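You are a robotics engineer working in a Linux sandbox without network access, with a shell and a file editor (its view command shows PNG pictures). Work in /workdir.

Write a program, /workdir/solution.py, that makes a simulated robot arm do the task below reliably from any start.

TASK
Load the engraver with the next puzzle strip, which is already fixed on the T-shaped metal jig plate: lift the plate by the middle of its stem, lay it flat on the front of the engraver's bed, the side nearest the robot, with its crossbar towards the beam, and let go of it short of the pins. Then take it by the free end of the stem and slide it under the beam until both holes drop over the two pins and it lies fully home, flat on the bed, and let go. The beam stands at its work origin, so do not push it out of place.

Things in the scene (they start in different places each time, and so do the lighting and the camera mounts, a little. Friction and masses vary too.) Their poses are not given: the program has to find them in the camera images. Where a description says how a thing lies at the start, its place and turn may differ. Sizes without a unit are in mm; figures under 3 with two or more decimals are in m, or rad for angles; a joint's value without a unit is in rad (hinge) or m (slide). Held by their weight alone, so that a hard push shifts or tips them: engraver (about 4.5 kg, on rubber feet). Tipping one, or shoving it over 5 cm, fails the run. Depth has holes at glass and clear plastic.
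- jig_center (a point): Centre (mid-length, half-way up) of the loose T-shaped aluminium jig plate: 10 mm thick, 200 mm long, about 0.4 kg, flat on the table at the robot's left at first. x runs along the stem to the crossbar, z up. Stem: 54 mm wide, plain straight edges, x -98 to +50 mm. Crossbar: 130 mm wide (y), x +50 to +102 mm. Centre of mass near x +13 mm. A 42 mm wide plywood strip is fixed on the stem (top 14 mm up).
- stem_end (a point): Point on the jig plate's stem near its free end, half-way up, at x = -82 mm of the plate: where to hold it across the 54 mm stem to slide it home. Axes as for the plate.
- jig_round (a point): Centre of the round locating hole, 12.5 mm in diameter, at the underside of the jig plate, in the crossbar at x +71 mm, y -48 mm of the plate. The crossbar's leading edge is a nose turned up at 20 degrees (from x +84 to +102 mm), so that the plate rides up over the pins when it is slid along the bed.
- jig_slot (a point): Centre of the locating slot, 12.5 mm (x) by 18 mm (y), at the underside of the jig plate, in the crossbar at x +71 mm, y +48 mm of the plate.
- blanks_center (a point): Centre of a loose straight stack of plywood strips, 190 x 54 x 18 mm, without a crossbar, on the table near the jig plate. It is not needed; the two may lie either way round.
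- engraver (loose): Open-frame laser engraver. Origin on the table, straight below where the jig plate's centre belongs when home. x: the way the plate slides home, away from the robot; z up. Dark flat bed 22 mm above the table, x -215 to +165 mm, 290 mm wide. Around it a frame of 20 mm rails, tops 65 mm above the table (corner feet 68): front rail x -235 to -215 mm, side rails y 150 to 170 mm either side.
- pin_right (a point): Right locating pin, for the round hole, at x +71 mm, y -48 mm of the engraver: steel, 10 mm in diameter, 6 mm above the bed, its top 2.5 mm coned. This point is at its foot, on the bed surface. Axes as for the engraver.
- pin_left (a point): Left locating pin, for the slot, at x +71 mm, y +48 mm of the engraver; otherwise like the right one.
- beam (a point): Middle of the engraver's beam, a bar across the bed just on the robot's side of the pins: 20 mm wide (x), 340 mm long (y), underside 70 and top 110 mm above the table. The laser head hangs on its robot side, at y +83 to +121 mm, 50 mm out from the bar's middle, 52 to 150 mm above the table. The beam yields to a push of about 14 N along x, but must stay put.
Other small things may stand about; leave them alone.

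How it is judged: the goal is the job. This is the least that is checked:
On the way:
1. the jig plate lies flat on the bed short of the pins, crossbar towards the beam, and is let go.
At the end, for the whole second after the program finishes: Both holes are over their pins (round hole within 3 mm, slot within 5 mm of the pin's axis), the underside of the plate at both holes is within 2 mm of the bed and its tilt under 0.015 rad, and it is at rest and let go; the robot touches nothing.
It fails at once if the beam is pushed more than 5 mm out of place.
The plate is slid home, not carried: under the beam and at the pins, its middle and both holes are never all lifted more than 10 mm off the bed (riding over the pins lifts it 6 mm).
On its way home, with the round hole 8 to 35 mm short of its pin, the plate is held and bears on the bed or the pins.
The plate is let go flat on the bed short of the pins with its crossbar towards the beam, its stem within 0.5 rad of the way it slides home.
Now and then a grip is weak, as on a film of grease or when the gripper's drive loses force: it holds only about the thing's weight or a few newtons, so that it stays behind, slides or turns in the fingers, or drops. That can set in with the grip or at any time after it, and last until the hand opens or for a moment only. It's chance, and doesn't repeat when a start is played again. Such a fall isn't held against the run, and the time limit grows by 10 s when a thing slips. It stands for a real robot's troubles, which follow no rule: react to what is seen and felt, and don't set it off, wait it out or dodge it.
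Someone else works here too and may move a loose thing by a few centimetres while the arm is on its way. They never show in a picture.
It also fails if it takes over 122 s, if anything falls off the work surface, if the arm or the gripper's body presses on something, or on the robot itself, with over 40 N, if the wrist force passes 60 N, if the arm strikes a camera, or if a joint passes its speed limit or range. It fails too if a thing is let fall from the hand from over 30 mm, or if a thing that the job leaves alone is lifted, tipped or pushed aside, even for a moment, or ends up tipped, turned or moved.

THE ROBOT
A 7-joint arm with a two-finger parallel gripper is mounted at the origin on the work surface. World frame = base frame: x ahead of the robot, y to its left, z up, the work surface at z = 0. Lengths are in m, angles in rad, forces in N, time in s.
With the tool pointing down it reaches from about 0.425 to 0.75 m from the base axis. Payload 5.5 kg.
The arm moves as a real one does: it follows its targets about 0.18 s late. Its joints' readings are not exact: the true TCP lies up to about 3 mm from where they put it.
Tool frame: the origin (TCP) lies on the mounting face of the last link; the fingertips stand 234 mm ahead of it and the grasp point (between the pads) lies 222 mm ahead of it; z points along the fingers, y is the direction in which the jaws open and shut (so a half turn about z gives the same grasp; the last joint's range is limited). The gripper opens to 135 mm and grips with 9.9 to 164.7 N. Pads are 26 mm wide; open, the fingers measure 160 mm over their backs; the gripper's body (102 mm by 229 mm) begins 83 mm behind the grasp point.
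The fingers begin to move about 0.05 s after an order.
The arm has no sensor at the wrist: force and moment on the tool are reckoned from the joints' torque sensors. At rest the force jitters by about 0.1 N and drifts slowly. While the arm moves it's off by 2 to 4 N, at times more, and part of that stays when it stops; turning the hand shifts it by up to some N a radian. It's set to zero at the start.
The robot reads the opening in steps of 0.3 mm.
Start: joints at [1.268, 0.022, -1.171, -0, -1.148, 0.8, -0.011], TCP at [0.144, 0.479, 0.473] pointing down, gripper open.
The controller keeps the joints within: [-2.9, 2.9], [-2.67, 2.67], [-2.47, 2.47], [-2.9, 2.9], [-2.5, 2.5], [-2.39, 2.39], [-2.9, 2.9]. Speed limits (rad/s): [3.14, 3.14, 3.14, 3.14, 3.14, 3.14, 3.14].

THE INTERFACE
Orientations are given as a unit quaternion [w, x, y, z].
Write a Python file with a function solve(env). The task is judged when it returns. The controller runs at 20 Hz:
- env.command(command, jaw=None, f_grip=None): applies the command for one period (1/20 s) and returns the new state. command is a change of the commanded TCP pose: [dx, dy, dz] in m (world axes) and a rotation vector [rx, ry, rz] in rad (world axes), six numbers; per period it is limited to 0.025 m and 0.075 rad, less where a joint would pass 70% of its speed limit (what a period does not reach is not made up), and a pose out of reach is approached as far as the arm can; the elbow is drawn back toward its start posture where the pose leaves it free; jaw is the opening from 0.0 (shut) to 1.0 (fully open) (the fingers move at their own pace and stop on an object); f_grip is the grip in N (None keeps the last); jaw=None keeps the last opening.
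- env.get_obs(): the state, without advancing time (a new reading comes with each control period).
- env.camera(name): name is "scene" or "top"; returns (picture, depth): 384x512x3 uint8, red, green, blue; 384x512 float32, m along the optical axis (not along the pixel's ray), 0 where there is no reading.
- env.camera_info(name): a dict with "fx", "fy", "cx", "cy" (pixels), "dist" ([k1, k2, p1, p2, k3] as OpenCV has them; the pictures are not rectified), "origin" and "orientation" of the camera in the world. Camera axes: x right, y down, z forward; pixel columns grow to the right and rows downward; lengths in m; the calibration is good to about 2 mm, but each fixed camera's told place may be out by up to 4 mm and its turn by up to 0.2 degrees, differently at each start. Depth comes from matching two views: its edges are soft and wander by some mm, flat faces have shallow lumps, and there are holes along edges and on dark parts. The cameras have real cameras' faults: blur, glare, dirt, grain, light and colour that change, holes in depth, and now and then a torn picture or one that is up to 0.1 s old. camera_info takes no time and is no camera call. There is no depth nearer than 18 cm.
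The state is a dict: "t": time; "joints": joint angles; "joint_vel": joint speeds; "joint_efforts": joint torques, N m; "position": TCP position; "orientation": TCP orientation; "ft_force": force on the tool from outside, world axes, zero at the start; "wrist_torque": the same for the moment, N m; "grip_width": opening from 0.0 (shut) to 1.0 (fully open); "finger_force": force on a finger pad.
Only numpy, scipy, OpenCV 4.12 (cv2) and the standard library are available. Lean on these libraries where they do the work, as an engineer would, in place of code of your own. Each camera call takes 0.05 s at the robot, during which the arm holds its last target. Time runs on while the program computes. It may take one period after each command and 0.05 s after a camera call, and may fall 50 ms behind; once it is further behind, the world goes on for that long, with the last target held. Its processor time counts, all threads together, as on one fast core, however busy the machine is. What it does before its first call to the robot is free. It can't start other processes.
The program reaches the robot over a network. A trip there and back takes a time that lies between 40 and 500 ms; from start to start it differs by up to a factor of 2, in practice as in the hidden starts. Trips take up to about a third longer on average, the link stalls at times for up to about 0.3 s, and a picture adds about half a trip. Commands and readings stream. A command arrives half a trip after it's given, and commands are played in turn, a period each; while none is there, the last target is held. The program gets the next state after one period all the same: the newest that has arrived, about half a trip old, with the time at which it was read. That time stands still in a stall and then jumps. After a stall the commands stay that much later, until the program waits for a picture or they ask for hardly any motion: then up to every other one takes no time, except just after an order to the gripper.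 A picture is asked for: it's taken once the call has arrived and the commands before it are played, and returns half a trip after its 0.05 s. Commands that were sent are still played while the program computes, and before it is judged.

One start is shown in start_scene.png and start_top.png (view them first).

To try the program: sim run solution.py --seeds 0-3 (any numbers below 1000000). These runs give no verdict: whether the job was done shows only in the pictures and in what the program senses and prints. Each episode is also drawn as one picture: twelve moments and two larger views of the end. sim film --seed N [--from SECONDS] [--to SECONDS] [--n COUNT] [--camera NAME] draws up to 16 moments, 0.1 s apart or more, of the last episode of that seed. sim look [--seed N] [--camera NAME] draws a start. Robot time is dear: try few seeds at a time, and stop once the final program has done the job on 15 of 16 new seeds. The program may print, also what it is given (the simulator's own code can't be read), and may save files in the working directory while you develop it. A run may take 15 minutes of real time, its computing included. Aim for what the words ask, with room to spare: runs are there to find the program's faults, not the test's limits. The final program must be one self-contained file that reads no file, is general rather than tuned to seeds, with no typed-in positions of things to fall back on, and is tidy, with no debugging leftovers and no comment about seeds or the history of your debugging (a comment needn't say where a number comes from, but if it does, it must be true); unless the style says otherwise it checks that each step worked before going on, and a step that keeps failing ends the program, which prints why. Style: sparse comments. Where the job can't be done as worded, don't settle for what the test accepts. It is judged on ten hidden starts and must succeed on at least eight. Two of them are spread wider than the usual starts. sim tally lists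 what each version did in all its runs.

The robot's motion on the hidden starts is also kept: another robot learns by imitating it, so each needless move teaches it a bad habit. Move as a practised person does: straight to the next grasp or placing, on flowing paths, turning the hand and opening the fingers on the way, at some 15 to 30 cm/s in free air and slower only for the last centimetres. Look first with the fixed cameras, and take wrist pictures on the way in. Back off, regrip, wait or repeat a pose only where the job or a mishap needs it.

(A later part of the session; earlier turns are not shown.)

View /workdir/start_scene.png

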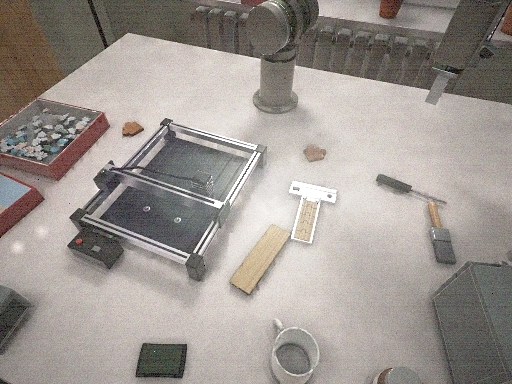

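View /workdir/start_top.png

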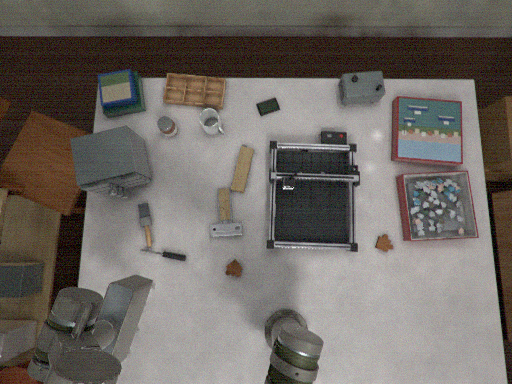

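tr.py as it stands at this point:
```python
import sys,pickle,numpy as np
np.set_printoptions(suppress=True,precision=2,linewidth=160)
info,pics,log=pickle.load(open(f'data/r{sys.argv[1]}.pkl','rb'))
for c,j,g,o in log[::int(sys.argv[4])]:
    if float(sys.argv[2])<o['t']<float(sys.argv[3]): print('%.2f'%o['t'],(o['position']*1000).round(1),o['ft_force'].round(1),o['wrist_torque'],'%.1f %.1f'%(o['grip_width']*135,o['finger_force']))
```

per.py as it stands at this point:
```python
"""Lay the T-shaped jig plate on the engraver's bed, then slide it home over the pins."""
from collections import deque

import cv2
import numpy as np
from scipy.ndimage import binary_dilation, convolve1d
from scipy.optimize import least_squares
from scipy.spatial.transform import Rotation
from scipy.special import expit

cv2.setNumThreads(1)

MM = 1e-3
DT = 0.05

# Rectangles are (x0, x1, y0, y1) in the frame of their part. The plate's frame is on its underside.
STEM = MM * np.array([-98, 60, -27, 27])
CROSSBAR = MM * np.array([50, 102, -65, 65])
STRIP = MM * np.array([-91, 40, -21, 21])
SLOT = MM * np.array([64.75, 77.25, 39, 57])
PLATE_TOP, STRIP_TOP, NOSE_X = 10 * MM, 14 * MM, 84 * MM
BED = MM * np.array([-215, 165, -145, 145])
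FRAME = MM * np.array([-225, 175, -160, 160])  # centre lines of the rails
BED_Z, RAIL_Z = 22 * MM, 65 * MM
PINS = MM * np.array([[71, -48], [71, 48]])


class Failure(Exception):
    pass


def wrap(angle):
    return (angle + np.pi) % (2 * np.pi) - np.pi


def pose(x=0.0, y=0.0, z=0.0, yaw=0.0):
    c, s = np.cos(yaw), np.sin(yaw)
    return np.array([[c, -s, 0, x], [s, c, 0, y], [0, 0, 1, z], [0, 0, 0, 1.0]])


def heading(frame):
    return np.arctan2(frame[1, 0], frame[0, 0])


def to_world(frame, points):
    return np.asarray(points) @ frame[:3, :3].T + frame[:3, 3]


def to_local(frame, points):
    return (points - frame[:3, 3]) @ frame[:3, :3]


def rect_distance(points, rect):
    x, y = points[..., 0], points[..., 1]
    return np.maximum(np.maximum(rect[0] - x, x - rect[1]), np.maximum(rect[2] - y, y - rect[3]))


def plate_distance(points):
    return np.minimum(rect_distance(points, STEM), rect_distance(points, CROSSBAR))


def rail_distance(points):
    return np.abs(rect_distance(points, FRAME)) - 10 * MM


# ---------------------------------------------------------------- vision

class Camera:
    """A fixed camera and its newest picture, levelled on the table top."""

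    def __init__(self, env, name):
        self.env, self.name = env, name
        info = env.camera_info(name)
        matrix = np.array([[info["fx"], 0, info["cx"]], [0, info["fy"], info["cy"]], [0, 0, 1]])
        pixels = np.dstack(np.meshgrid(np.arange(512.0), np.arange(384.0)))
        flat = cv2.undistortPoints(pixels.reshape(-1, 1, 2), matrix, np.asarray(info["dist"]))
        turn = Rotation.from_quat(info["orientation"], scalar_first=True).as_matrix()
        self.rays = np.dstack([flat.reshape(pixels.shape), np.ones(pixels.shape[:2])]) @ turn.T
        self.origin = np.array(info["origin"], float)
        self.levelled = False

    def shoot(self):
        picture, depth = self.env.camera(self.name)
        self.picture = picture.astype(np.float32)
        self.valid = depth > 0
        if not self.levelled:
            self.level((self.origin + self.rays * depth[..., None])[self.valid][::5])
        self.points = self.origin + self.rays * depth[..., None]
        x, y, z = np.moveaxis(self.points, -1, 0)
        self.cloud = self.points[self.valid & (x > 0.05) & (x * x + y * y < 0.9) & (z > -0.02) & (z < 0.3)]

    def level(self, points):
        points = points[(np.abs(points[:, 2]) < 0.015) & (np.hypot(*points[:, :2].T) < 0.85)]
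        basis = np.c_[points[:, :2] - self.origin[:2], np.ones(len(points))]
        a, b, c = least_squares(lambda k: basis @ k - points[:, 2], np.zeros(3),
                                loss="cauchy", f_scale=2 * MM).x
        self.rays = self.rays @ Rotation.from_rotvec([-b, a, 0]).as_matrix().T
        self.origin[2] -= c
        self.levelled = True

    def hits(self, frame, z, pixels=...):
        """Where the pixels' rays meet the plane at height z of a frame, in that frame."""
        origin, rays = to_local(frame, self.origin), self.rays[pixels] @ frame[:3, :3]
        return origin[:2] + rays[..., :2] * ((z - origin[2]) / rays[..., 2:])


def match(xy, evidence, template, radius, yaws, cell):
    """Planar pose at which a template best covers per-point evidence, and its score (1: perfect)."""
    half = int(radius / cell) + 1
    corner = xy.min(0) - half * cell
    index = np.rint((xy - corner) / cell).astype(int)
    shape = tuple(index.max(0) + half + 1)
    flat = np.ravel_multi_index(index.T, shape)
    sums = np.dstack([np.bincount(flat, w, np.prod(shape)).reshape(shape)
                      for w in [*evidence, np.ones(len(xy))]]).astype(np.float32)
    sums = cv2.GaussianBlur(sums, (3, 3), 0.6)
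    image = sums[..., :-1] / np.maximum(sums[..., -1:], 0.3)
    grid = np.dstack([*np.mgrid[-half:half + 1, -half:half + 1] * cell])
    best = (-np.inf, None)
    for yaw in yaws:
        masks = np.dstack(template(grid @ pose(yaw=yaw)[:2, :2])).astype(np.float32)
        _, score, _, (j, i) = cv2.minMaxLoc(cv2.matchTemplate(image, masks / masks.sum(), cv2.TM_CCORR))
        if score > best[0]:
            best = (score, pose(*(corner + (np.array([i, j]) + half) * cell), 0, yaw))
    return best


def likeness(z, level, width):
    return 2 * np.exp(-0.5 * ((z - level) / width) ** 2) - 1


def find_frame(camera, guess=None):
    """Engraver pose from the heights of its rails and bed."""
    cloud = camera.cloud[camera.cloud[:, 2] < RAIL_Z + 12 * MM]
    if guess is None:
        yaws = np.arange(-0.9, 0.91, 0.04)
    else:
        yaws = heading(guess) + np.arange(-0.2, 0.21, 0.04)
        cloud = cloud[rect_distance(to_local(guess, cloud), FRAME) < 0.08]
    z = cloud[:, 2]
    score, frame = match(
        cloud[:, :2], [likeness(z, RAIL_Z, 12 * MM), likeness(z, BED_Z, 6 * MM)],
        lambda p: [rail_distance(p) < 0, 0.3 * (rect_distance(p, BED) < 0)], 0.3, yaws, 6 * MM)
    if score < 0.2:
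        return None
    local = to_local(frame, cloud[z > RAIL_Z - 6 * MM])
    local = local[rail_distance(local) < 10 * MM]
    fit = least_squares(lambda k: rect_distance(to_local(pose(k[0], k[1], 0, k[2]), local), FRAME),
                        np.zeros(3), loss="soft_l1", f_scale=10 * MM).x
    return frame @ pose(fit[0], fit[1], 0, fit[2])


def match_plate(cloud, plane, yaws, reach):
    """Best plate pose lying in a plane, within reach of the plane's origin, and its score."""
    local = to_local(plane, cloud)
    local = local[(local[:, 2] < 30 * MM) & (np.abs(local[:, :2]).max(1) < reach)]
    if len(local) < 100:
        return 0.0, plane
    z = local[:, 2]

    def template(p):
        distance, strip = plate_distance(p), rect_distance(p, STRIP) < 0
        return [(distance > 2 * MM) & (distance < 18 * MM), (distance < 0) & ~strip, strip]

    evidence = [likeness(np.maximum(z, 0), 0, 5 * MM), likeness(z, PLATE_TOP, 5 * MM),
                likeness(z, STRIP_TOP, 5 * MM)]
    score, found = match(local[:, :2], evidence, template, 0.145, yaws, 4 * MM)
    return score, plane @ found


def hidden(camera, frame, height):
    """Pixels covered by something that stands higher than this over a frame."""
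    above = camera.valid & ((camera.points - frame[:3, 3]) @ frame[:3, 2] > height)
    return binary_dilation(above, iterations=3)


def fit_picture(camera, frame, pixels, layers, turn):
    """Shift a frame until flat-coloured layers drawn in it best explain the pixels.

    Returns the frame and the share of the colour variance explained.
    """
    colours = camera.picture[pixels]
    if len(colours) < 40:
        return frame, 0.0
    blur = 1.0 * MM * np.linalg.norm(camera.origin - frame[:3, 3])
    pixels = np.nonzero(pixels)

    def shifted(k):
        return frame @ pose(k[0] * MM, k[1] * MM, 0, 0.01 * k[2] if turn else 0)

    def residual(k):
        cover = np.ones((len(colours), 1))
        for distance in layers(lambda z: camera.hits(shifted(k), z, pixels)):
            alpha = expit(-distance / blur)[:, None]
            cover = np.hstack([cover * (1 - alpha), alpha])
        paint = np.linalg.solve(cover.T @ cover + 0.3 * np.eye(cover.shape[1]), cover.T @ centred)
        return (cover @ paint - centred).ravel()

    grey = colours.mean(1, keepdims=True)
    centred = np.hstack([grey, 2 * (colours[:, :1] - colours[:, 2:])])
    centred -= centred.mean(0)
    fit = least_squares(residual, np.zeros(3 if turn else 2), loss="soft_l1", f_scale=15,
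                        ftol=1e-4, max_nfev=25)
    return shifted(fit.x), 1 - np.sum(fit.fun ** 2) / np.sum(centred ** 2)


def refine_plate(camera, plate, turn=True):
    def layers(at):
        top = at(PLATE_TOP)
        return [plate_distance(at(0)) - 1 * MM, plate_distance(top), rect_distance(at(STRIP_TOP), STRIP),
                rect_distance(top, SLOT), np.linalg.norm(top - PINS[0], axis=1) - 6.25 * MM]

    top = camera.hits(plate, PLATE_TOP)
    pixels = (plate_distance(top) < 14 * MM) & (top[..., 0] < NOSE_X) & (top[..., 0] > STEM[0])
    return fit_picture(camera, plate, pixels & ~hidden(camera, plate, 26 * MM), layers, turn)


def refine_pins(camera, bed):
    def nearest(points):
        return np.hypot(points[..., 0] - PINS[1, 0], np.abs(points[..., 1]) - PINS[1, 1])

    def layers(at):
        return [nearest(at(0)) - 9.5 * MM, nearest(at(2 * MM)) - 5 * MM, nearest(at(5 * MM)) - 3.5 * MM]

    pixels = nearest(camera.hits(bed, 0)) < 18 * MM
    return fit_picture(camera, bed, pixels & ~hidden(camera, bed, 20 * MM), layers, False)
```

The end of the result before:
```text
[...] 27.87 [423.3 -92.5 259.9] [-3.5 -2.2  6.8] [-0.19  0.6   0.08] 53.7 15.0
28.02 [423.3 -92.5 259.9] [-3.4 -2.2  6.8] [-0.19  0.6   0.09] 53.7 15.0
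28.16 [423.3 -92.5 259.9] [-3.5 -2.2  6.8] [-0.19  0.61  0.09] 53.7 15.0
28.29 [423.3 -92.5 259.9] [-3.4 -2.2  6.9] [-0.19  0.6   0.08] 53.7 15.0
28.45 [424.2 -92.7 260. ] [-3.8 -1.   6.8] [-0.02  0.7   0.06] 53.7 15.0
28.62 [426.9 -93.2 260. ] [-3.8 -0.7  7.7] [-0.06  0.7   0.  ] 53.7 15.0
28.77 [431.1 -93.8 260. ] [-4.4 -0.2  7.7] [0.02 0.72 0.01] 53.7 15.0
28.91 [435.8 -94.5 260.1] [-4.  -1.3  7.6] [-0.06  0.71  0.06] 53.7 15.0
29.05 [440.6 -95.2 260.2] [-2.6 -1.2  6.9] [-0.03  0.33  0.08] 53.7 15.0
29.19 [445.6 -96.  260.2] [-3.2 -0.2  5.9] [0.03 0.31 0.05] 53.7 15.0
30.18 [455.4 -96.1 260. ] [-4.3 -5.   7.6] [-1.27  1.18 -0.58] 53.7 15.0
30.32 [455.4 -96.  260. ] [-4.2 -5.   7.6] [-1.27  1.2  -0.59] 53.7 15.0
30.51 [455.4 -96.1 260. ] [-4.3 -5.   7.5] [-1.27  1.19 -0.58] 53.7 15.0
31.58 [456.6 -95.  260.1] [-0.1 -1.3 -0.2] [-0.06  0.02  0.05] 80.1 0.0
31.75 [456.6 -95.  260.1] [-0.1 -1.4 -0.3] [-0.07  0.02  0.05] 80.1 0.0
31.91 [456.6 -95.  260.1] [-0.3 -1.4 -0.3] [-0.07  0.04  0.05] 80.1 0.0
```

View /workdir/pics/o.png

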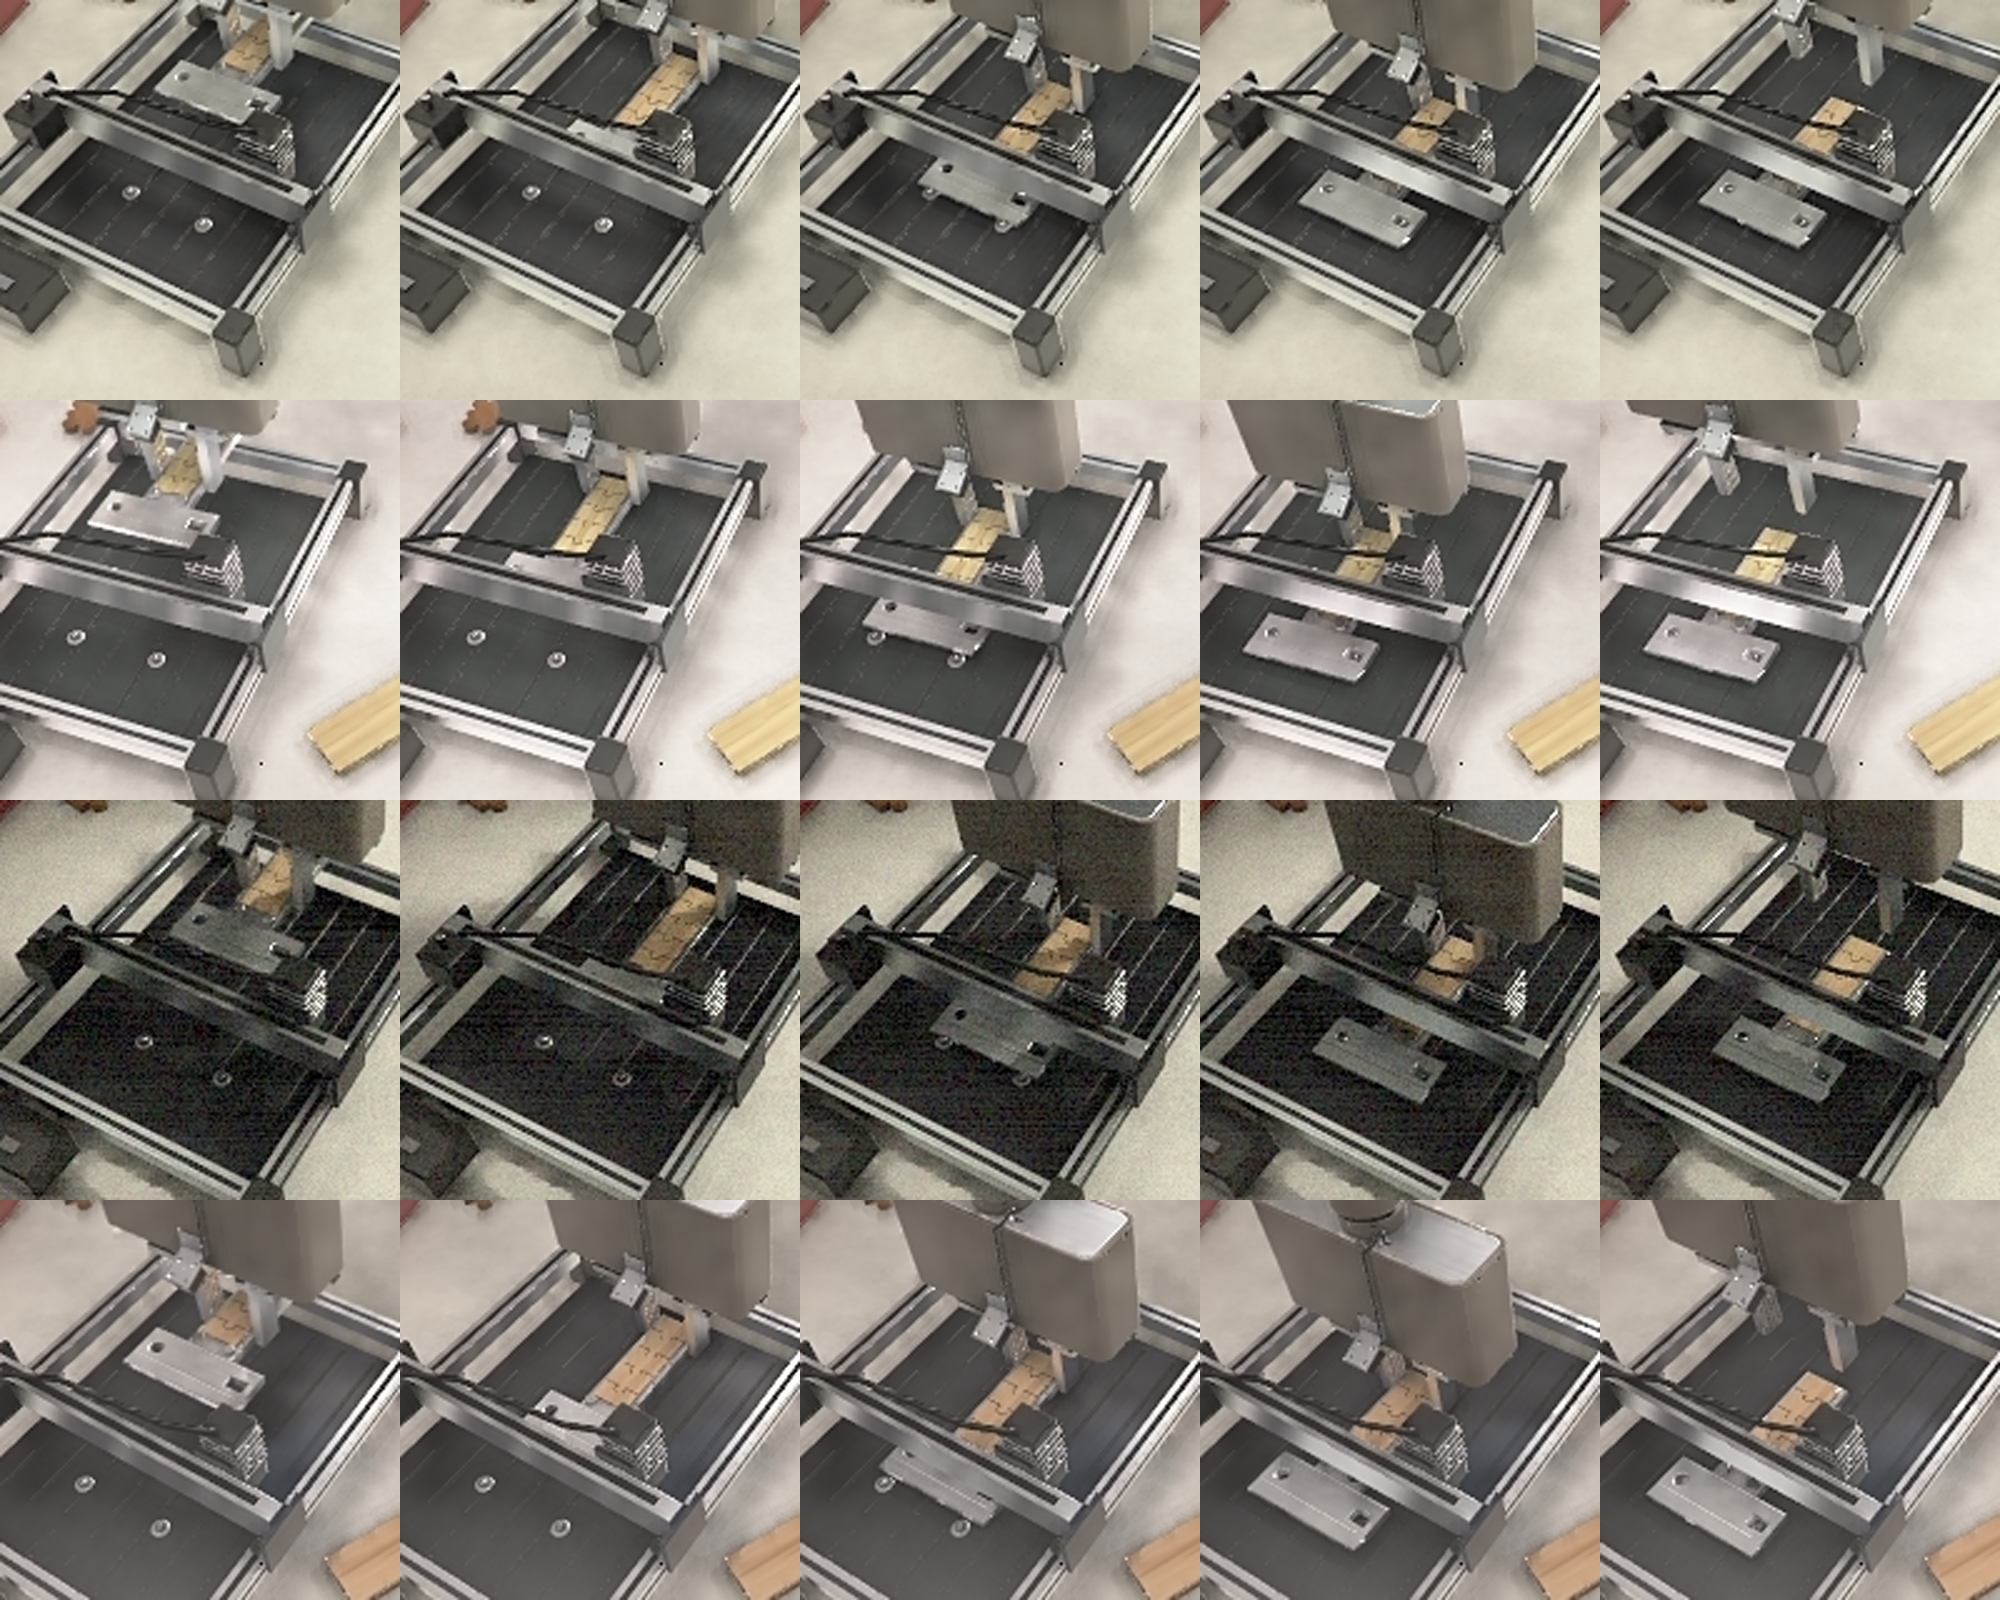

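```bash
cd /workdir; cat > rp.py <<'E'
import pickle,numpy as np,cv2,viz,time
from per import *
np.set_printoptions(suppress=True,precision=2,linewidth=160)
class Env:
    def __init__(s,k): s.info,s.pics,s.log=pickle.load(open(f'data/r{k}.pkl','rb')); s.i=0
    def camera_info(s,c): return s.info[c]
    def camera(s,c): return s.pics[s.i][1]
def ff(T): return np.r_[T[:3,3]*1000,heading(T)*1000].round(1)
def rect(e,C,T,z,xr=(.115,-.03),res=.0004):
    X,Y=np.meshgrid(np.arange(*xr,-res),np.arange(.085,-.085,-res),indexing='ij'); i=e.info['scene']
    q=Rotation.align_vectors(C.rays[::50,::50].reshape(-1,3),(viz.cloud(i|{'origin':np.zeros(3),'orientation':[1,0,0,0]},np.ones((384,512))))[::50,::50].reshape(-1,3))[0].as_quat(scalar_first=True)
    I=cv2.remap(C.picture,viz.proj(i|{'origin':C.origin,'orientation':q},to_world(T,np.dstack([X,Y,X*0+z]))),None,cv2.INTER_CUBIC)
    I=(I*250/np.percentile(I,99)).clip(0,255).astype(np.uint8)[...,::-1].copy()
    px=lambda x,y:(int((.085-y)/res),int((xr[0]-x)/res))
    for r in (CROSSBAR,SLOT): cv2.rectangle(I,px(r[0],r[2]),px(r[1],r[3]),(0,0,255))
    cv2.circle(I,px(*PINS[0]),int(.00625/res),(0,0,255))
    return I
E
cat > t4.py <<'E'
from rp import *
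rows=[]
for k in '1.02002 1.01690 1.00698 0.99436'.split():
    e=Env(k); C=Camera(e,'scene'); C.shoot(); bed,q=refine_pins(C,find_frame(C)@pose(z=BED_Z)); row=[]
    for e.i in (4,5,6,7):
        C.shoot(); T=bed@pose(-.035 if e.i==4 else 0); row.append(rect(e,C,T,.01))
        L=to_local(T,C.cloud)*1000; L=L[L[:,2]<30]
        g=lambda *r:np.median(L[rect_distance(L,r)<0,2])
        print(k,e.i,np.array([g(56,84,-58,-5),g(56,84,5,58),g(90,97,-55,55),g(112,140,-70,70),g(50,100,78,105),g(50,100,-110,-85),g(-60,40,-15,15)]))
    rows.append(np.hstack(row))
cv2.imwrite('pics/o.png',np.vstack(rows))
E
python3 t4.py; python3 tr.py 1.00698 26.5 31 2
```

View /workdir/pics/o.png

```text
1.02002 4 [10.54  9.65 10.02  0.52  1.32 -0.31 14.63]
1.02002 5 [ 9.1   9.67 10.29  0.01 -0.6  -0.91 15.02]
1.02002 6 [10.39  9.28 10.62  0.14  0.16  0.52 14.04]
1.02002 7 [ 9.31  8.8  10.23 -0.26  1.   -0.98 13.87]
1.01690 4 [11.04  9.49 10.02 -0.18  0.72  0.88 15.88]
1.01690 5 [10.39  9.19  9.78  0.53  1.04  0.43 16.38]
1.01690 6 [ 9.26  8.88 10.12  0.67  0.18  0.26 15.49]
1.01690 7 [ 9.08  8.72  9.5   0.92  1.2   1.81 15.74]
1.00698 4 [10.67 10.35  9.73 -0.19  0.47  0.03 15.04]
1.00698 5 [ 9.38  9.16  9.68  0.25 -0.06  0.32 14.66]
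1.00698 6 [10.46  9.68  9.87  0.22 -0.09  0.54 14.98]
1.00698 7 [10.41 10.02 10.18  0.15 -0.57 -0.43 14.64]
0.99436 4 [10.53 10.75  8.53  0.36  0.86  1.54 14.85]
0.99436 5 [14.71 14.12 13.97  0.05  0.22  0.31 15.84]
0.99436 6 [ 9.17  9.81 10.16 -0.11  0.1   0.62 14.23]
0.99436 7 [10.59  9.74 10.73  0.44 -0.12  0.15 14.39]
26.77 [479.  -41.9 260. ] [ 1.7 -1.8  0.3] [-0.52 -0.53  0.23] 53.7 9.6
26.88 [479.  -41.9 260. ] [ 1.7 -1.7  0.3] [-0.5  -0.52  0.21] 53.7 9.6
26.97 [479.  -41.9 260. ] [ 1.7 -1.7  0.2] [-0.51 -0.54  0.22] 53.7 9.6
27.05 [479.  -41.9 260. ] [ 1.7 -1.8  0.2] [-0.5  -0.52  0.22] 53.7 9.6
27.16 [479.  -41.9 260. ] [ 2.3 -1.8  0.9] [-0.48 -0.69  0.25] 53.7 9.6
27.25 [479.2 -41.9 259.9] [ 0.7 -1.6 -0.2] [-0.49 -0.31  0.12] 53.7 9.6
27.37 [480.6 -42.1 260. ] [ 0.8 -1.1  0.1] [-0.38 -0.3   0.14] 53.7 9.6
27.48 [482.9 -42.3 260. ] [ 0.4 -0.9  0.2] [-0.33 -0.18  0.1 ] 53.7 9.6
27.56 [485.2 -42.3 260.1] [-0.2 -0.9  2.1] [-0.3  -0.11  0.2 ] 53.7 15.0
27.68 [489.1 -42.4 260.2] [-1.7 -1.7  4. ] [-0.62  0.19 -0.08] 53.7 15.0
27.77 [492.3 -42.6 260.3] [-1.6 -0.9  5.5] [-0.26  0.15  0.15] 53.7 15.0
27.88 [495.7 -42.7 260.4] [-2.8 -1.9  6. ] [-0.41  0.6  -0.11] 53.7 15.0
27.98 [499.1 -42.9 260.5] [-1.6 -0.7  7.8] [-0.23 -0.04  0.27] 53.7 15.0
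28.06 [502.4 -43.1 260.5] [-0.5 -1.2  5.5] [-0.35 -0.11  0.03] 53.7 15.0
28.18 [506.4 -43.3 260.6] [-1.2 -0.9  5. ] [-0.08  0.18  0.01] 53.7 15.0
28.27 [509.5 -43.5 260.6] [ 0.7 -1.1  3.9] [-0.09 -0.37  0.25] 53.7 15.0
28.38 [512.  -43.7 260.3] [ 3.  -1.3 -1.4] [-0.29 -0.55  0.13] 53.7 15.0
29.10 [513.5 -43.8 260. ] [-0.3 -1.   5.2] [-0.37  0.03  0.11] 53.7 15.0
29.20 [513.5 -43.8 260.1] [-0.3 -1.1  5.4] [-0.37  0.03  0.12] 53.7 15.0
29.27 [513.5 -43.8 260.1] [-0.3 -1.   5.5] [-0.36  0.03  0.11] 53.7 15.0
29.40 [513.5 -43.8 260. ] [ 1.9 -1.4  1. ] [-0.55 -0.56  0.1 ] 55.3 0.0
29.50 [513.5 -43.8 259.9] [ 1.3 -1.3  1. ] [-0.54 -0.47  0.09] 70.8 0.0
30.22 [513.6 -43.8 260. ] [ 1.3 -1.5  1.1] [-0.61 -0.49  0.08] 80.1 0.0
30.30 [513.8 -43.8 260.3] [ 1.2 -0.8  1. ] [-0.35 -0.45  0.13] 80.1 0.0
30.38 [513.8 -43.8 260.3] [ 1.4 -0.6  0.8] [-0.32 -0.51  0.18] 80.1 0.0
30.51 [513.8 -43.8 260.3] [ 1.5 -0.6  0.9] [-0.32 -0.53  0.19] 80.1 0.0
30.58 [513.8 -43.8 260.4] [ 1.5 -0.5  0.9] [-0.31 -0.53  0.19] 80.1 0.0
30.71 [513.6 -43.8 260.7] [ 1.3 -0.6  0.1] [-0.25 -0.47  0.2 ] 80.1 0.0
30.81 [514.3 -43.9 262.8] [ 1.6 -1.4 -0.1] [-0.48 -0.5   0.14] 80.1 0.0
30.90 [515.3 -44.  267.6] [ 4.  -1.7 -2.7] [-0.27 -0.92  0.4 ] 80.1 0.0
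30.99 [514.7 -43.9 278.3] [ 2.8 -1.4 -2.9] [-0.05 -0.69  0.4 ] 80.1 0.0
```

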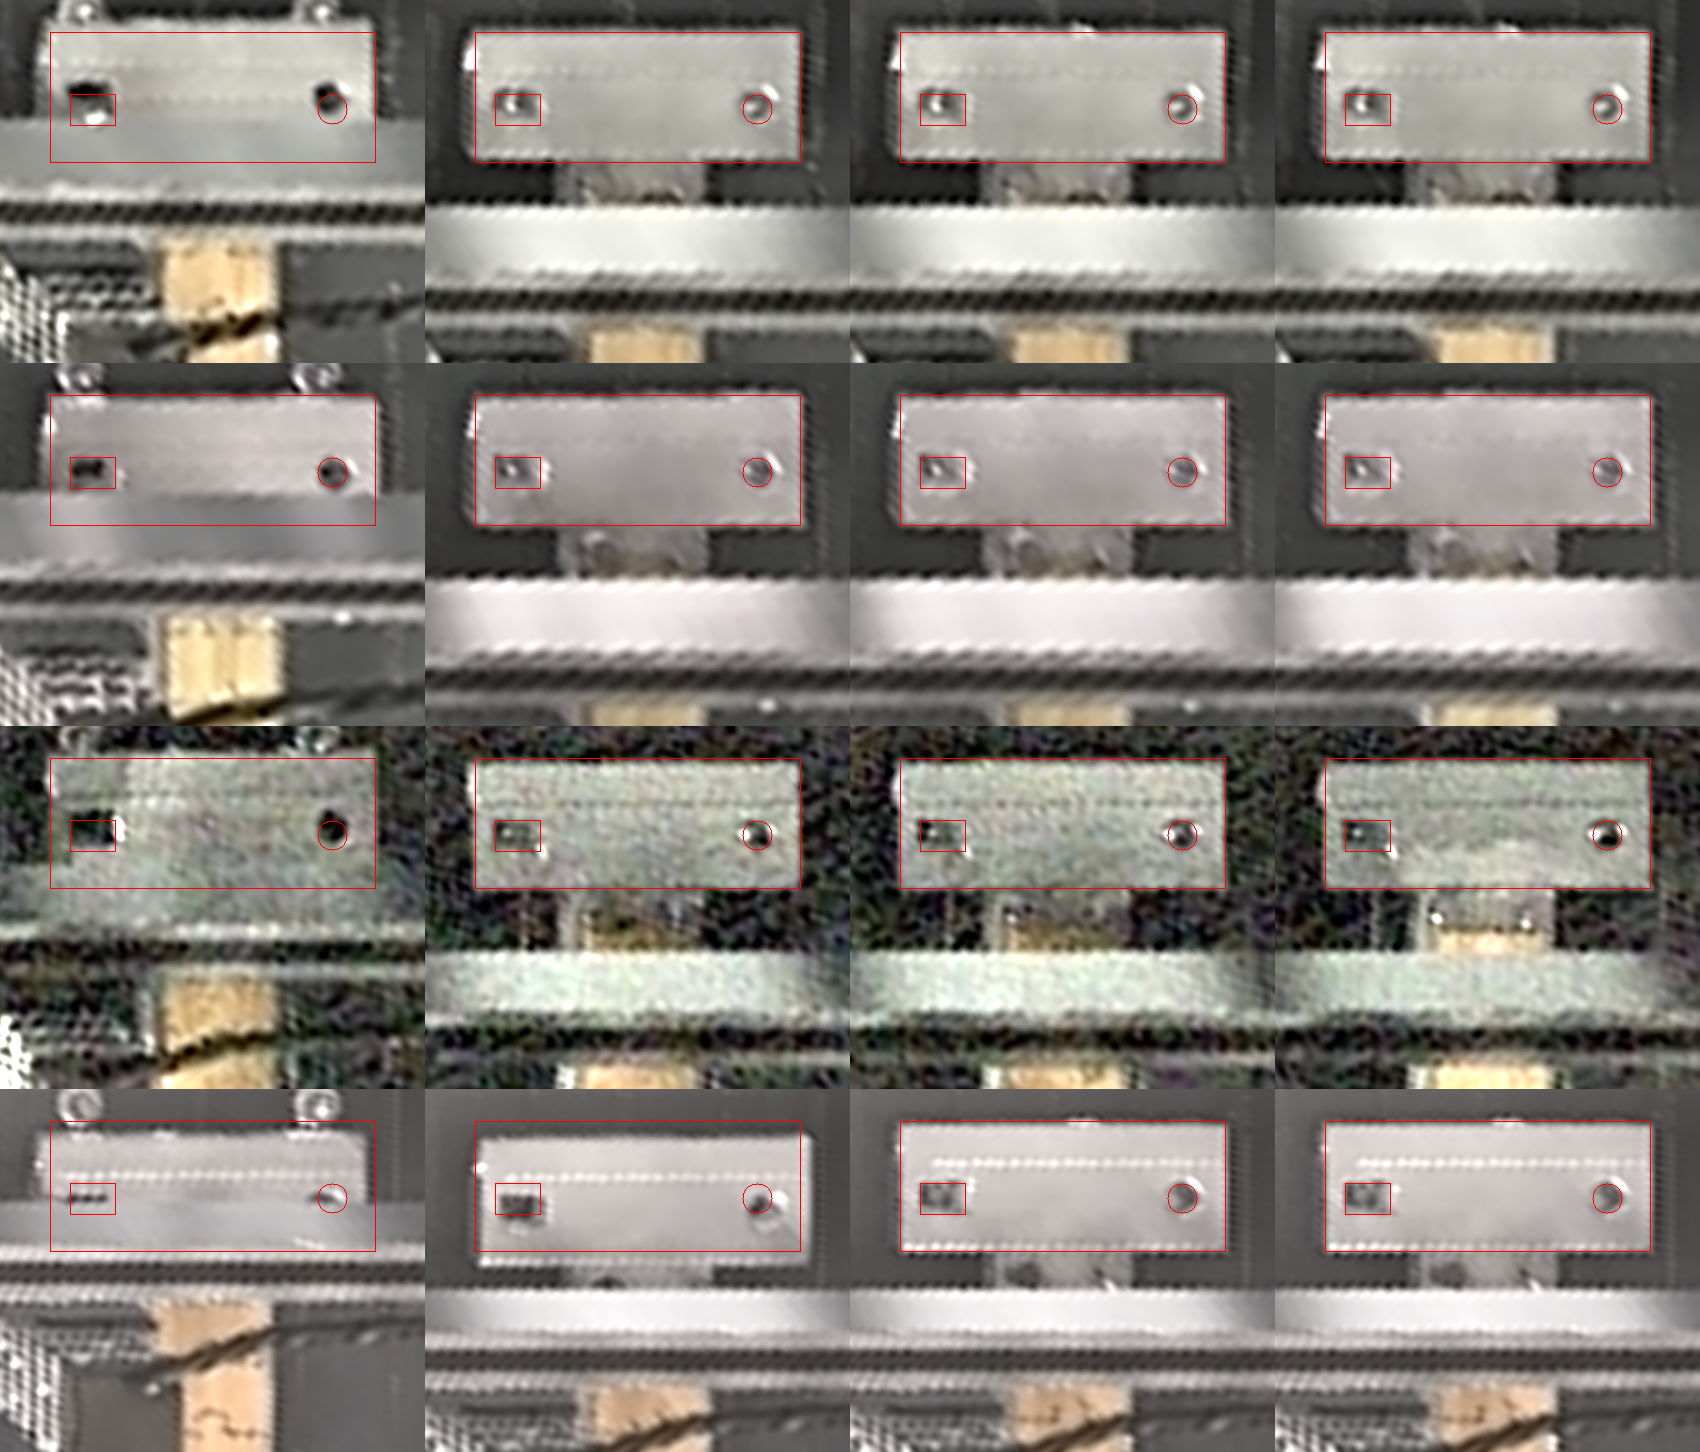

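```bash
cd /workdir; python3 - <<'E'
s=open('per.py').read()
s=s.replace("from collections import deque\n\n","").replace("import binary_dilation, convolve1d","import binary_dilation, binary_opening, convolve1d, label")
a=s.index("# Rectangles are"); b=s.index("def wrap")
s=s[:a]+'''# Rectangles are (x0, x1, y0, y1) and boxes add (z0, z1), each in the frame of its part.
# The plate's frame lies on its underside, the bed's on its surface; they coincide when it is home.
STEM = MM * np.array([-98, 60, -27, 27, 0, 14])
CROSSBAR = MM * np.array([50, 102, -65, 65, 0, 10])
STRIP = MM * np.array([-91, 40, -21, 21])
SLOT = MM * np.array([64.75, 77.25, 39, 57])
STEM_WIDTH, PLATE_TOP, STRIP_TOP, NOSE_X = MM * np.array([54, 10, 14, 84])

BED_Z, RAIL_Z = 22 * MM, 65 * MM
BED = MM * np.array([-215, 165, -145, 145])
FRAME = MM * np.array([-225, 175, -160, 160])  # centre lines of the rails
PINS = MM * np.array([[71, -48], [71, 48]])
ENGRAVER_BOXES = MM * np.array([
    [-235, -215, -170, 170, 20, 46], [165, 185, -170, 170, 20, 46],
    [-235, 185, 150, 170, 20, 46], [-235, 185, -170, -150, 20, 46],
    [28, 48, -170, 170, 48, 88],  # beam
    [-12, 28, 83, 121, 30, 128],  # laser head
    [30, 60, -170, 90, 130, 140],  # cable
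    [0, 75, 170, 180, 20, 88], [0, 95, -185, -130, 20, 105]])  # carriages

FINGER_LENGTH, FULL_OPENING, OPENING = MM * np.array([234, 135, 84])
HAND_BOXES = MM * np.array([
    [-13, 13, 42, 55, 0, 95], [-13, 13, -55, -42, 0, 95],
    [-51, 51, -115, 115, 95, 234],
    [51, 85, -50, 20, 85, 135]])  # bracket on the body
WRIST_LIMIT, WRIST_RATE, TURN_RATE = 2.86, 1.7, 1.35
FAST, NEAR, SLIDE, SLOW = 0.27, 0.15, 0.1, 0.04
CARRY_GRIP, LIGHT_GRIP, BUMP_FORCE = 60.0, 15.0, 28.0

TIP_HEIGHT, HOVER = 4.5 * MM, 50 * MM
STEM_END = -82 * MM
LAY_X, SIGHT_X = -96 * MM, -40 * MM  # on the bed: where the plate is laid, and sighted on the pins
CARRY_Z, CLEAR_Z = 0.1, 0.2
ATTEMPTS, LAST_START = 5, 100.0


class Mishap(Exception):
    """A step went wrong and may be tried again."""


class Failure(Exception):
    """The job cannot go on."""


'''+s[b:]
s=s.replace('''def to_world(''','''def tilt(frame):
    return np.arccos(min(frame[2, 2], 1.0))


def relative(frame, other):
    return np.linalg.inv(frame) @ other


def agree(frame, other, distance, angle):
    offset = relative(frame, other)
    return np.hypot(*offset[:2, 3]) < distance and abs(heading(offset)) < angle


def to_world(''')
s=s.replace('"""Engraver pose from the heights of its rails and bed."""','"""Rough pose of the bed from the heights of the engraver\'s rails, or None."""').replace("return frame @ pose(fit[0], fit[1], 0, fit[2])","return frame @ pose(fit[0], fit[1], BED_Z, fit[2])")
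a=s.index("def refine_plate"); b=s.index("def refine_pins")
s=s[:a]+'''def refine_plate(camera, plate, from_x=STEM[0], ignore=False):
    """Fit the plate's outline, strip and holes ahead of from_x to the picture."""
    def layers(at):
        top, bottom = at(PLATE_TOP), at(0)
        return [rect_distance(bottom, STEM), np.maximum(rect_distance(bottom, CROSSBAR), bottom[:, 0] - NOSE_X),
                rect_distance(at(6.5 * MM), CROSSBAR), rect_distance(top, STEM), rect_distance(top, CROSSBAR),
                rect_distance(at(STRIP_TOP), STRIP), rect_distance(top, SLOT),
                np.linalg.norm(top - PINS[0], axis=1) - 6.25 * MM]

    visible = ~(hidden(camera, plate, 24 * MM) | ignore)
    for margin in (16 * MM, 12 * MM):
        top = camera.hits(plate, PLATE_TOP)
        pixels = visible & (plate_distance(top) < margin) & (top[..., 0] > from_x)
        plate, quality = fit_picture(camera, plate, pixels, layers, True)
    return plate, quality


def pin_distance(points):
    return np.hypot(points[..., 0] - PINS[1, 0], np.abs(points[..., 1]) - PINS[1, 1])


def refine_pins(camera, bed):
    def layers(at):
        return [pin_distance(at(z * MM)) - radius * MM for z, radius in ((0, 9.5), (2, 5), (5, 3.5))]

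    pixels = pin_distance(camera.hits(bed, 0)) < 18 * MM
    return fit_picture(camera, bed, pixels & ~hidden(camera, bed, 20 * MM), layers, False)


def crossbar_lift(camera, plate):
    """How far the crossbar's right and left halves stand above this pose; nan where unseen."""
    local = to_local(plate, camera.cloud)
    local = local[(rect_distance(local, CROSSBAR) < -6 * MM) & (local[:, 2] < 30 * MM)
                  & (pin_distance(local) > 9 * MM)]
    halves = [local[side * local[:, 1] > 10 * MM, 2] for side in (-1, 1)]
    return np.array([np.median(z) - PLATE_TOP if len(z) > 15 else np.nan for z in halves])


def fit_plane(points):
    centre = np.median(points, axis=0)
    offsets = points - centre
    a, b, c = least_squares(lambda k: offsets[:, :2] @ k[:2] + k[2] - offsets[:, 2], np.zeros(3),
                            loss="soft_l1", f_scale=2 * MM).x
    plane = pose(*centre + [0, 0, c])
    plane[:3, :3] = Rotation.align_vectors([[-a, -b, 1]], [[0, 0, 1]])[0].as_matrix()
    return plane


def strip_planes(camera):
    """Planes in which the plate would lie if a wood-coloured patch were its strip."""
    red, _, blue = cv2.split(cv2.GaussianBlur(camera.picture, (5, 5), 0))
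    warmth = (red - blue) / (red + blue + 20)
    z = camera.points[..., 2]
    wood = warmth > np.median(warmth[camera.valid & (np.abs(z) < 5 * MM)]) + 0.08
    patches, _ = label(binary_opening(wood & camera.valid & (z > 8 * MM) & (z < 0.15), iterations=2))
    sizes = np.bincount(patches.ravel())
    return [fit_plane(camera.points[patches == i]) @ pose(z=-STRIP_TOP)
            for i in np.flatnonzero((sizes > 100) & (sizes < 2000))]


def settle_plane(camera, plate):
    """Correct a plate pose's tilt and height from the depth of its top."""
    local = to_local(plate, camera.cloud)
    local[:, 2] -= np.where(rect_distance(local, STRIP) < 0, STRIP_TOP, PLATE_TOP)
    local = local[(plate_distance(local) < -5 * MM) & (np.abs(local[:, 2]) < 10 * MM)]
    if len(local) < 100:
        return plate
    plane = fit_plane(local)
    return plate @ plane @ pose(*-plane[:2, 3])


def track_plate(camera, guess, shift, turn):
    """The plate's pose within a shift and a turn of a guess, in the guess's plane, or None."""
    score, rough = match_plate(camera.cloud, guess, np.arange(-turn, turn + 0.01, 0.04), 0.12 + shift)
    if score < 0.2:
        return None
    plate, quality = refine_plate(camera, rough)
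    return plate if quality > 0.4 and agree(rough, plate, 14 * MM, 0.15) else None


def find_plate(camera, bed, dropped):
    """The plate's pose anywhere on the table or, once dropped, on the bed or leaning; or None."""
    planes = [(pose(), 0.85)]
    if dropped:
        planes += [(bed, 0.22)] + [(plane, 0.2) for plane in strip_planes(camera)]
    yaws = np.arange(0, 2 * np.pi, 0.12)
    score, plate = max((match_plate(camera.cloud, plane, yaws, reach) for plane, reach in planes),
                       key=lambda found: found[0])
    if score < 0.3:
        return None
    if dropped:
        plate = settle_plane(camera, settle_plane(camera, plate))
        for z in (0, BED_Z):
            if tilt(plate) < 0.05 and abs(plate[2, 3] - z) < 5 * MM:
                plate = pose(*plate[:2, 3], z, heading(plate))
    return track_plate(camera, plate, 10 * MM, 0.12)
'''
open('per.py','w').write(s)
E
cat > t5.py <<'E'
from rp import *
def hand(o):
    t=pose(*o['position']); t[:3,:3]=Rotation.from_quat(o['orientation'],scalar_first=True).as_matrix(); return t@pose(z=.234)@np.diag([-1,1,-1,1])
B=[]
for k in '1.00149 1.00383 1.02084 1.02002 1.01690 1.00698 0.99436'.split():
    e=Env(k); C=Camera(e,'scene'); C.shoot(); F=find_frame(C); bed,q=refine_pins(C,F); P=find_plate(C,bed,False); t=time.time(); print(k,ff(P),ff(find_plate(C,bed,True)),time.time()-t)
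    print(' second best',match_plate(C.cloud[plate_distance(to_local(P,C.cloud))>.01],pose(),np.arange(0,6.28,.12),.85)[0])
    e.i=1; C.shoot(); s,r=match_plate(C.cloud,P,np.arange(-.4,.41,.04),.18); Q,q=refine_plate(C,r); print(' hover',round(s,2),ff(r),ff(Q),round(q,2))
    for e.i in range(2,len(e.pics)):
        C.shoot(); H=hand(e.pics[e.i][2]); G=H@pose(0 if e.i==2 else .082,0,-.004)
        if e.i==7: B.append(to_local(H,C.cloud))
        if e.i>2: G=pose(*G[:2,3],BED_Z,heading(G))
        t=time.time();s,r=match_plate(C.cloud,G,np.arange(-.2,.21,.04),.18); Q,q=refine_plate(C,r); t1=time.time()
        ig=(pin_distance(C.hits(bed,0))<.013)&(e.i==4)
        X,x=refine_plate(C,Q,.044,ig); h=pose(.071)
        print(' ',e.i,'%.2f %.2f %.2f'%(s,q,x),ff(relative(G,r)),ff(relative(G@h,Q@h)),ff(relative(G@h,X@h)),'bed',ff(relative(bed@h,X@h)),crossbar_lift(C,X)*1000,ff(relative(F,find_frame(C,F))),'%.2f'%(t1-t))
B=np.vstack(B); B=B[(B[:,0]>.058)&(B[:,0]<.1)&(B[:,2]>.07)&(abs(B[:,1])<.12)]; print(np.percentile(B*1000,[2,50,98],axis=0))
E
OMP_NUM_THREADS=1 python3 t5.py
```

```text
1.00149 [  473.8   260.7     0.  -3054. ] [  473.8   260.7     0.  -3054. ] 2.584998846054077
 second best 0.3042876720428467
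 hover 0.57 [  473.8   260.6     0.  -3094. ] [  476.5   261.1     0.  -3059.4] 0.64
1.00383 [ 398.3  357.1    0.  2613.8] [ 398.3  357.1    0.  2613.8] 2.1411948204040527
 second best 0.31952399015426636
 hover 0.64 [ 391.3  361.     0.  2613.8] [ 398.3  356.9    0.  2611.6] 0.84
1.02084 [  565.6   384.6     0.  -3047. ] [  565.6   384.6     0.  -3047. ] 2.5318760871887207
 second best 0.31953221559524536
 hover 0.67 [  582.3   378.1     0.  -3047. ] [  584.4   375.6     0.  -3040.9] 0.82
1.02002 [ 440.6  426.3    0.  2595.7] [ 440.6  426.3    0.  2595.7] 2.271270990371704
 second best 0.33864831924438477
 hover 0.63 [ 426.3  449.     0.  2595.7] [ 429.5  446.9    0.  2588.6] 0.77
Traceback (most recent call last):
  File "/workdir/t5.py", line 16, in <module>
    print(' ',e.i,'%.2f %.2f %.2f'%(s,q,x),ff(relative(G,r)),ff(relative(G@h,Q@h)),ff(relative(G@h,X@h)),'bed',ff(relative(bed@h,X@h)),crossbar_lift(C,X)*1000,ff(relative(F,find_frame(C,F))),'%.2f'%(t1-t))
                                                                                                                                                                  ~~~~~~~~^^^^^^^^^^^^^^^^^^^
  File "/workdir/per.py", line 76, in relative
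    return np.linalg.inv(frame) @ other
           ~~~~~~~~~~~~~~~~~~~~~^~~~~~~
ValueError: matmul: Input operand 1 does not have enough dimensions (has 0, gufunc core with signature (n?,k),(k,m?)->(n?,m?) requires 1)
```

```bash
cd /workdir; cat > t6.py <<'E'
from rp import *
import per
m=per.match
def mm(*a):
    r=m(*a); print(round(r[0],2),ff(r[1])); return r
per.match=mm
e=Env('1.02002'); C=Camera(e,'scene'); C.shoot(); F=find_frame(C)
for e.i in range(4):
    C.shoot(); find_frame(C,F)
C.cloud=C.cloud[rect_distance(to_local(F,C.cloud),FRAME)>.03]; find_frame(C)
E
python3 t6.py
```

```text
0.27 [ 548.  -100.7    0.  -100. ]
0.27 [ 547.7 -104.2    0.  -101.2]
0.26 [ 543.5 -103.9    0.  -101.2]
0.17 [ 545.6 -105.2    0.  -101.2]
0.12 [ 539.   -99.1    0.  -101.2]
0.0 [ 896.  -781.9    0.  -220. ]
```

```bash
cd /workdir; sed -i 's/cloud = camera.cloud\[camera.cloud\[:, 2\] < RAIL_Z + 12 \* MM\]/cloud = camera.cloud[(camera.cloud[:, 2] > BED_Z \/ 2) \& (camera.cloud[:, 2] < RAIL_Z + 12 * MM)]/' per.py; python3 t6.py;  OMP_NUM_THREADS=1 python3 t5.py | tail -n +10
```

```text
0.46 [ 542.1 -104.9    0.  -100. ]
0.46 [ 541.7 -107.4    0.  -100.6]
0.44 [ 545.3 -109.6    0.  -100.6]
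0.34 [ 546.3 -101.9    0.  -100.6]
0.3 [ 539.1 -100.4    0.  -100.6]
0.02 [560.  295.3   0.  620. ]
1.02002 [ 440.6  426.3    0.  2595.7] [ 440.6  426.3    0.  2595.7] 2.3593671321868896
 second best 0.33864831924438477
 hover 0.63 [ 426.3  449.     0.  2595.7] [ 429.5  446.9    0.  2588.6] 0.77
  2 0.19 0.81 0.87 [ 12.3  -4.    0.  200. ] [ 6.1  1.9 -0.  10.5] [6.3 2.1 0.  8.9] bed [-118.6    2.    66.     8.5] [2.14 4.04] [ 0.2  0.5  0.  -2.6] 0.10
  3 0.27 0.86 0.00 [  12.   -4.    0. -120.] [9.1 3.2 0.  4.8] [9.4 3.1 0.  7. ] bed [-85.8   3.3   0.    6. ] [0.04  nan] [-0.9  0.6  0.  -4.5] 0.09
  4 0.31 0.85 0.92 [12.1  0.   0.   0. ] [8.9 3.6 0.  0. ] [ 8.6  3.6  0.  -3. ] bed [-31.    1.4   0.   -5.9] [ 0.74 -0.11] [-1.   0.2  0.  -2.4] 0.09
  5 0.37 0.89 0.88 [ 8.3  0.   0.  40. ] [8.9 3.2 0.  3.6] [9.  3.3 0.  0.3] bed [ 1.4  1.1  0.  -0.8] [-0.31  0.18] [-0.5 -0.3  0.  -1.8] 0.09
  6 0.44 0.89 0.89 [4.  0.1 0.  0. ] [ 7.9  1.2  0.  -3.9] [ 8.   1.4  0.  -6.4] bed [ 1.6  0.9  0.  -4.4] [ 0.64 -0.01] [-0.4 -0.4  0.  -2.4] 0.09
  7 0.48 0.90 0.89 [4.1 0.1 0.  0. ] [ 7.3  2.2  0.  -0.1] [ 7.6  2.4  0.  -5.3] bed [ 1.5  0.9  0.  -4.2] [-0.31 -0.52] [-0.8  0.3  0.  -3.8] 0.09
1.01690 [ 425.   289.4    0.  2957.5] [ 425.   289.4    0.  2957.5] 2.2487385272979736
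 second best 0.3082927167415619
 hover 0.62 [ 421.1  290.1    0.  2957.5] [ 427.5  288.8    0.  2956.2] 0.76
  2 0.14 0.81 0.84 [  0.2 -16.    0.  200. ] [-3.7 -4.   0.   3.4] [-3.7 -4.4  0.  12.8] bed [-128.7   -4.2   65.9   14.8] [1.58 3.94] [ 0.  -0.1  0.  -2. ] 0.10
  3 0.30 0.84 0.75 [ 0.2 -3.8  0.   0. ] [-0.7 -1.8  0.   2.6] [   9.2  -10.1    0.  -315.5] bed [ -86.5  -10.7    0.  -315.3] [1.04  nan] [0.3 0.8 0.  1.4] 0.08
  4 0.37 0.83 0.85 [ 0.4 -4.   0.   0. ] [ 0.5 -1.2  0.   0.1] [-0.1 -1.2  0.   3.4] bed [-36.3  -1.1   0.    4.9] [1.1  0.06] [-0.6  0.8  0.   0.2] 0.09
  5 0.46 0.86 0.85 [ 0. -4.  0.  0.] [ 0.3 -0.5  0.   9.1] [ 0.6 -0.3  0.   9.2] bed [ 0.6  0.1  0.  10.4] [ 0.33 -0.27] [-0.2  0.6  0.  -0.8] 0.10
  6 0.47 0.88 0.88 [ 0.3 -3.9  0.   0. ] [-0.2 -0.7  0.   2.2] [ 0.2 -0.4  0.   0.9] bed [ 0.5 -0.1  0.   2. ] [-0.12 -0.19] [-0.1  0.1  0.  -0.9] 0.09
  7 0.49 0.90 0.90 [-4. -4.  0.  0.] [-0.4 -1.7  0.   5.2] [ 0.  -1.4  0.   0.8] bed [ 0.3 -0.2  0.   1.9] [-1.04 -0.58] [-0.3  0.6  0.   1.4] 0.10
1.00698 [ 446.7  260.3    0.  2853.8] [ 446.7  260.3    0.  2853.8] 2.3310184478759766
 second best 0.3441348075866699
 hover 0.62 [ 446.7  260.3    0.  2853.8] [ 446.6  260.3    0.  2852.8] 0.78
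  2 0.27 0.68 0.52 [  0.1 -12.   -0.  200. ] [ 5.7  0.1  0.  45.5] [ 7.6  1.1  0.  10.9] bed [-117.2    2.4   66.5   11.5] [-3.12 -1.61] [-0.2  0.5  0.  -2.7] 0.11
  3 0.33 0.77 0.00 [8. 0. 0. 0.] [ 3.5  2.2  0.  32.3] [ 3.5  2.2  0.  32.3] bed [-92.1   0.5   0.   30.7] [1.34 2.02] [-0.   0.2  0.  -2.9] 0.09
  4 0.42 0.81 0.77 [8.4 0.  0.  0. ] [3.6 0.  0.  9.4] [4.9 0.4 0.  3.7] bed [-31.3   0.6   0.    3.4] [0.41 0.18] [-0.6  0.7  0.  -3.1] 0.09
  5 0.47 0.79 0.79 [0.4 0.  0.  0. ] [-2.  -0.7  0.   4. ] [1.5 0.5 0.  1.1] bed [-0.2  1.3  0.   0.5] [-0.24 -0.57] [-0.  -0.   0.  -3.9] 0.10
  6 0.50 0.81 0.80 [ 0.1 -4.   0.   0. ] [-2.1 -1.2  0.   2.4] [1.7 0.4 0.  3.2] bed [-0.   1.2  0.   2.5] [ 0.79 -0.11] [-0.   0.2  0.  -1.7] 0.09
  7 0.54 0.84 0.82 [ 0.3 -4.   0.   0. ] [-1.8 -0.8  0.   1.4] [1.3 0.2 0.  1.6] bed [-0.3  1.1  0.   1. ] [0.64 0.25] [-0.3  0.8  0.  -0.1] 0.10
0.99436 [ 451.9  280.8    0.  2394.2] [ 452.   280.8    0.  2394.1] 2.5296943187713623
 second best 0.31296369433403015
 hover 0.54 [ 446.2  280.6    0.  2394.2] [ 452.   280.8    0.  2391.6] 0.79
  2 0.12 0.89 0.91 [  4.1  -8.    0.  200. ] [-6.   2.1  0.   6.1] [-5.9  2.   0.   7.4] bed [-131.     3.    66.3    9.5] [2.81 4.82] [-0.   0.4  0.  -1. ] 0.11
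  3 0.41 0.90 0.94 [-10.8   0.1   0.   40. ] [-4.   4.1  0.   6.8] [-4.5  4.   0.  24.2] bed [-99.2   2.7   0.   24.3] [1.88  nan] [-0.4 -0.1  0.  -0.3] 0.09
  4 0.38 0.86 0.93 [-4.   0.1  0.   0. ] [-2.3  4.3  0.  11.9] [-2.7  5.1  0.   3.2] bed [-39.5   5.1   0.    3.9] [0.53 0.55] [-0.5 -0.2  0.  -1.6] 0.09
  5 0.32 0.87 0.85 [-3.9  0.   0.   0. ] [-4.6  1.   0.  -1.2] [-4.6  1.   0.   0.9] bed [-5.6 -2.   0.   2. ] [4.82 4.79] [-0.2 -0.1  0.  -1.9] 0.09
  6 0.52 0.90 0.88 [0.  0.1 0.  0. ] [1.4 3.3 0.  4.9] [1.4 3.5 0.  1.4] bed [-0.   0.5  0.   2.4] [-0.26  0.1 ] [-0.4 -0.3  0.  -1.6] 0.10
  7 0.58 0.89 0.88 [0. 0. 0. 0.] [1.2 3.3 0.  4.7] [1.5 3.5 0.  1.4] bed [-0.   0.5  0.   2.5] [0.8  0.42] [-0.2  0.1  0.  -1.7] 0.11
[[ 58.25 -12.3  103.28]
 [ 63.28   4.17 115.24]
 [ 70.56  16.44 120.23]]
```

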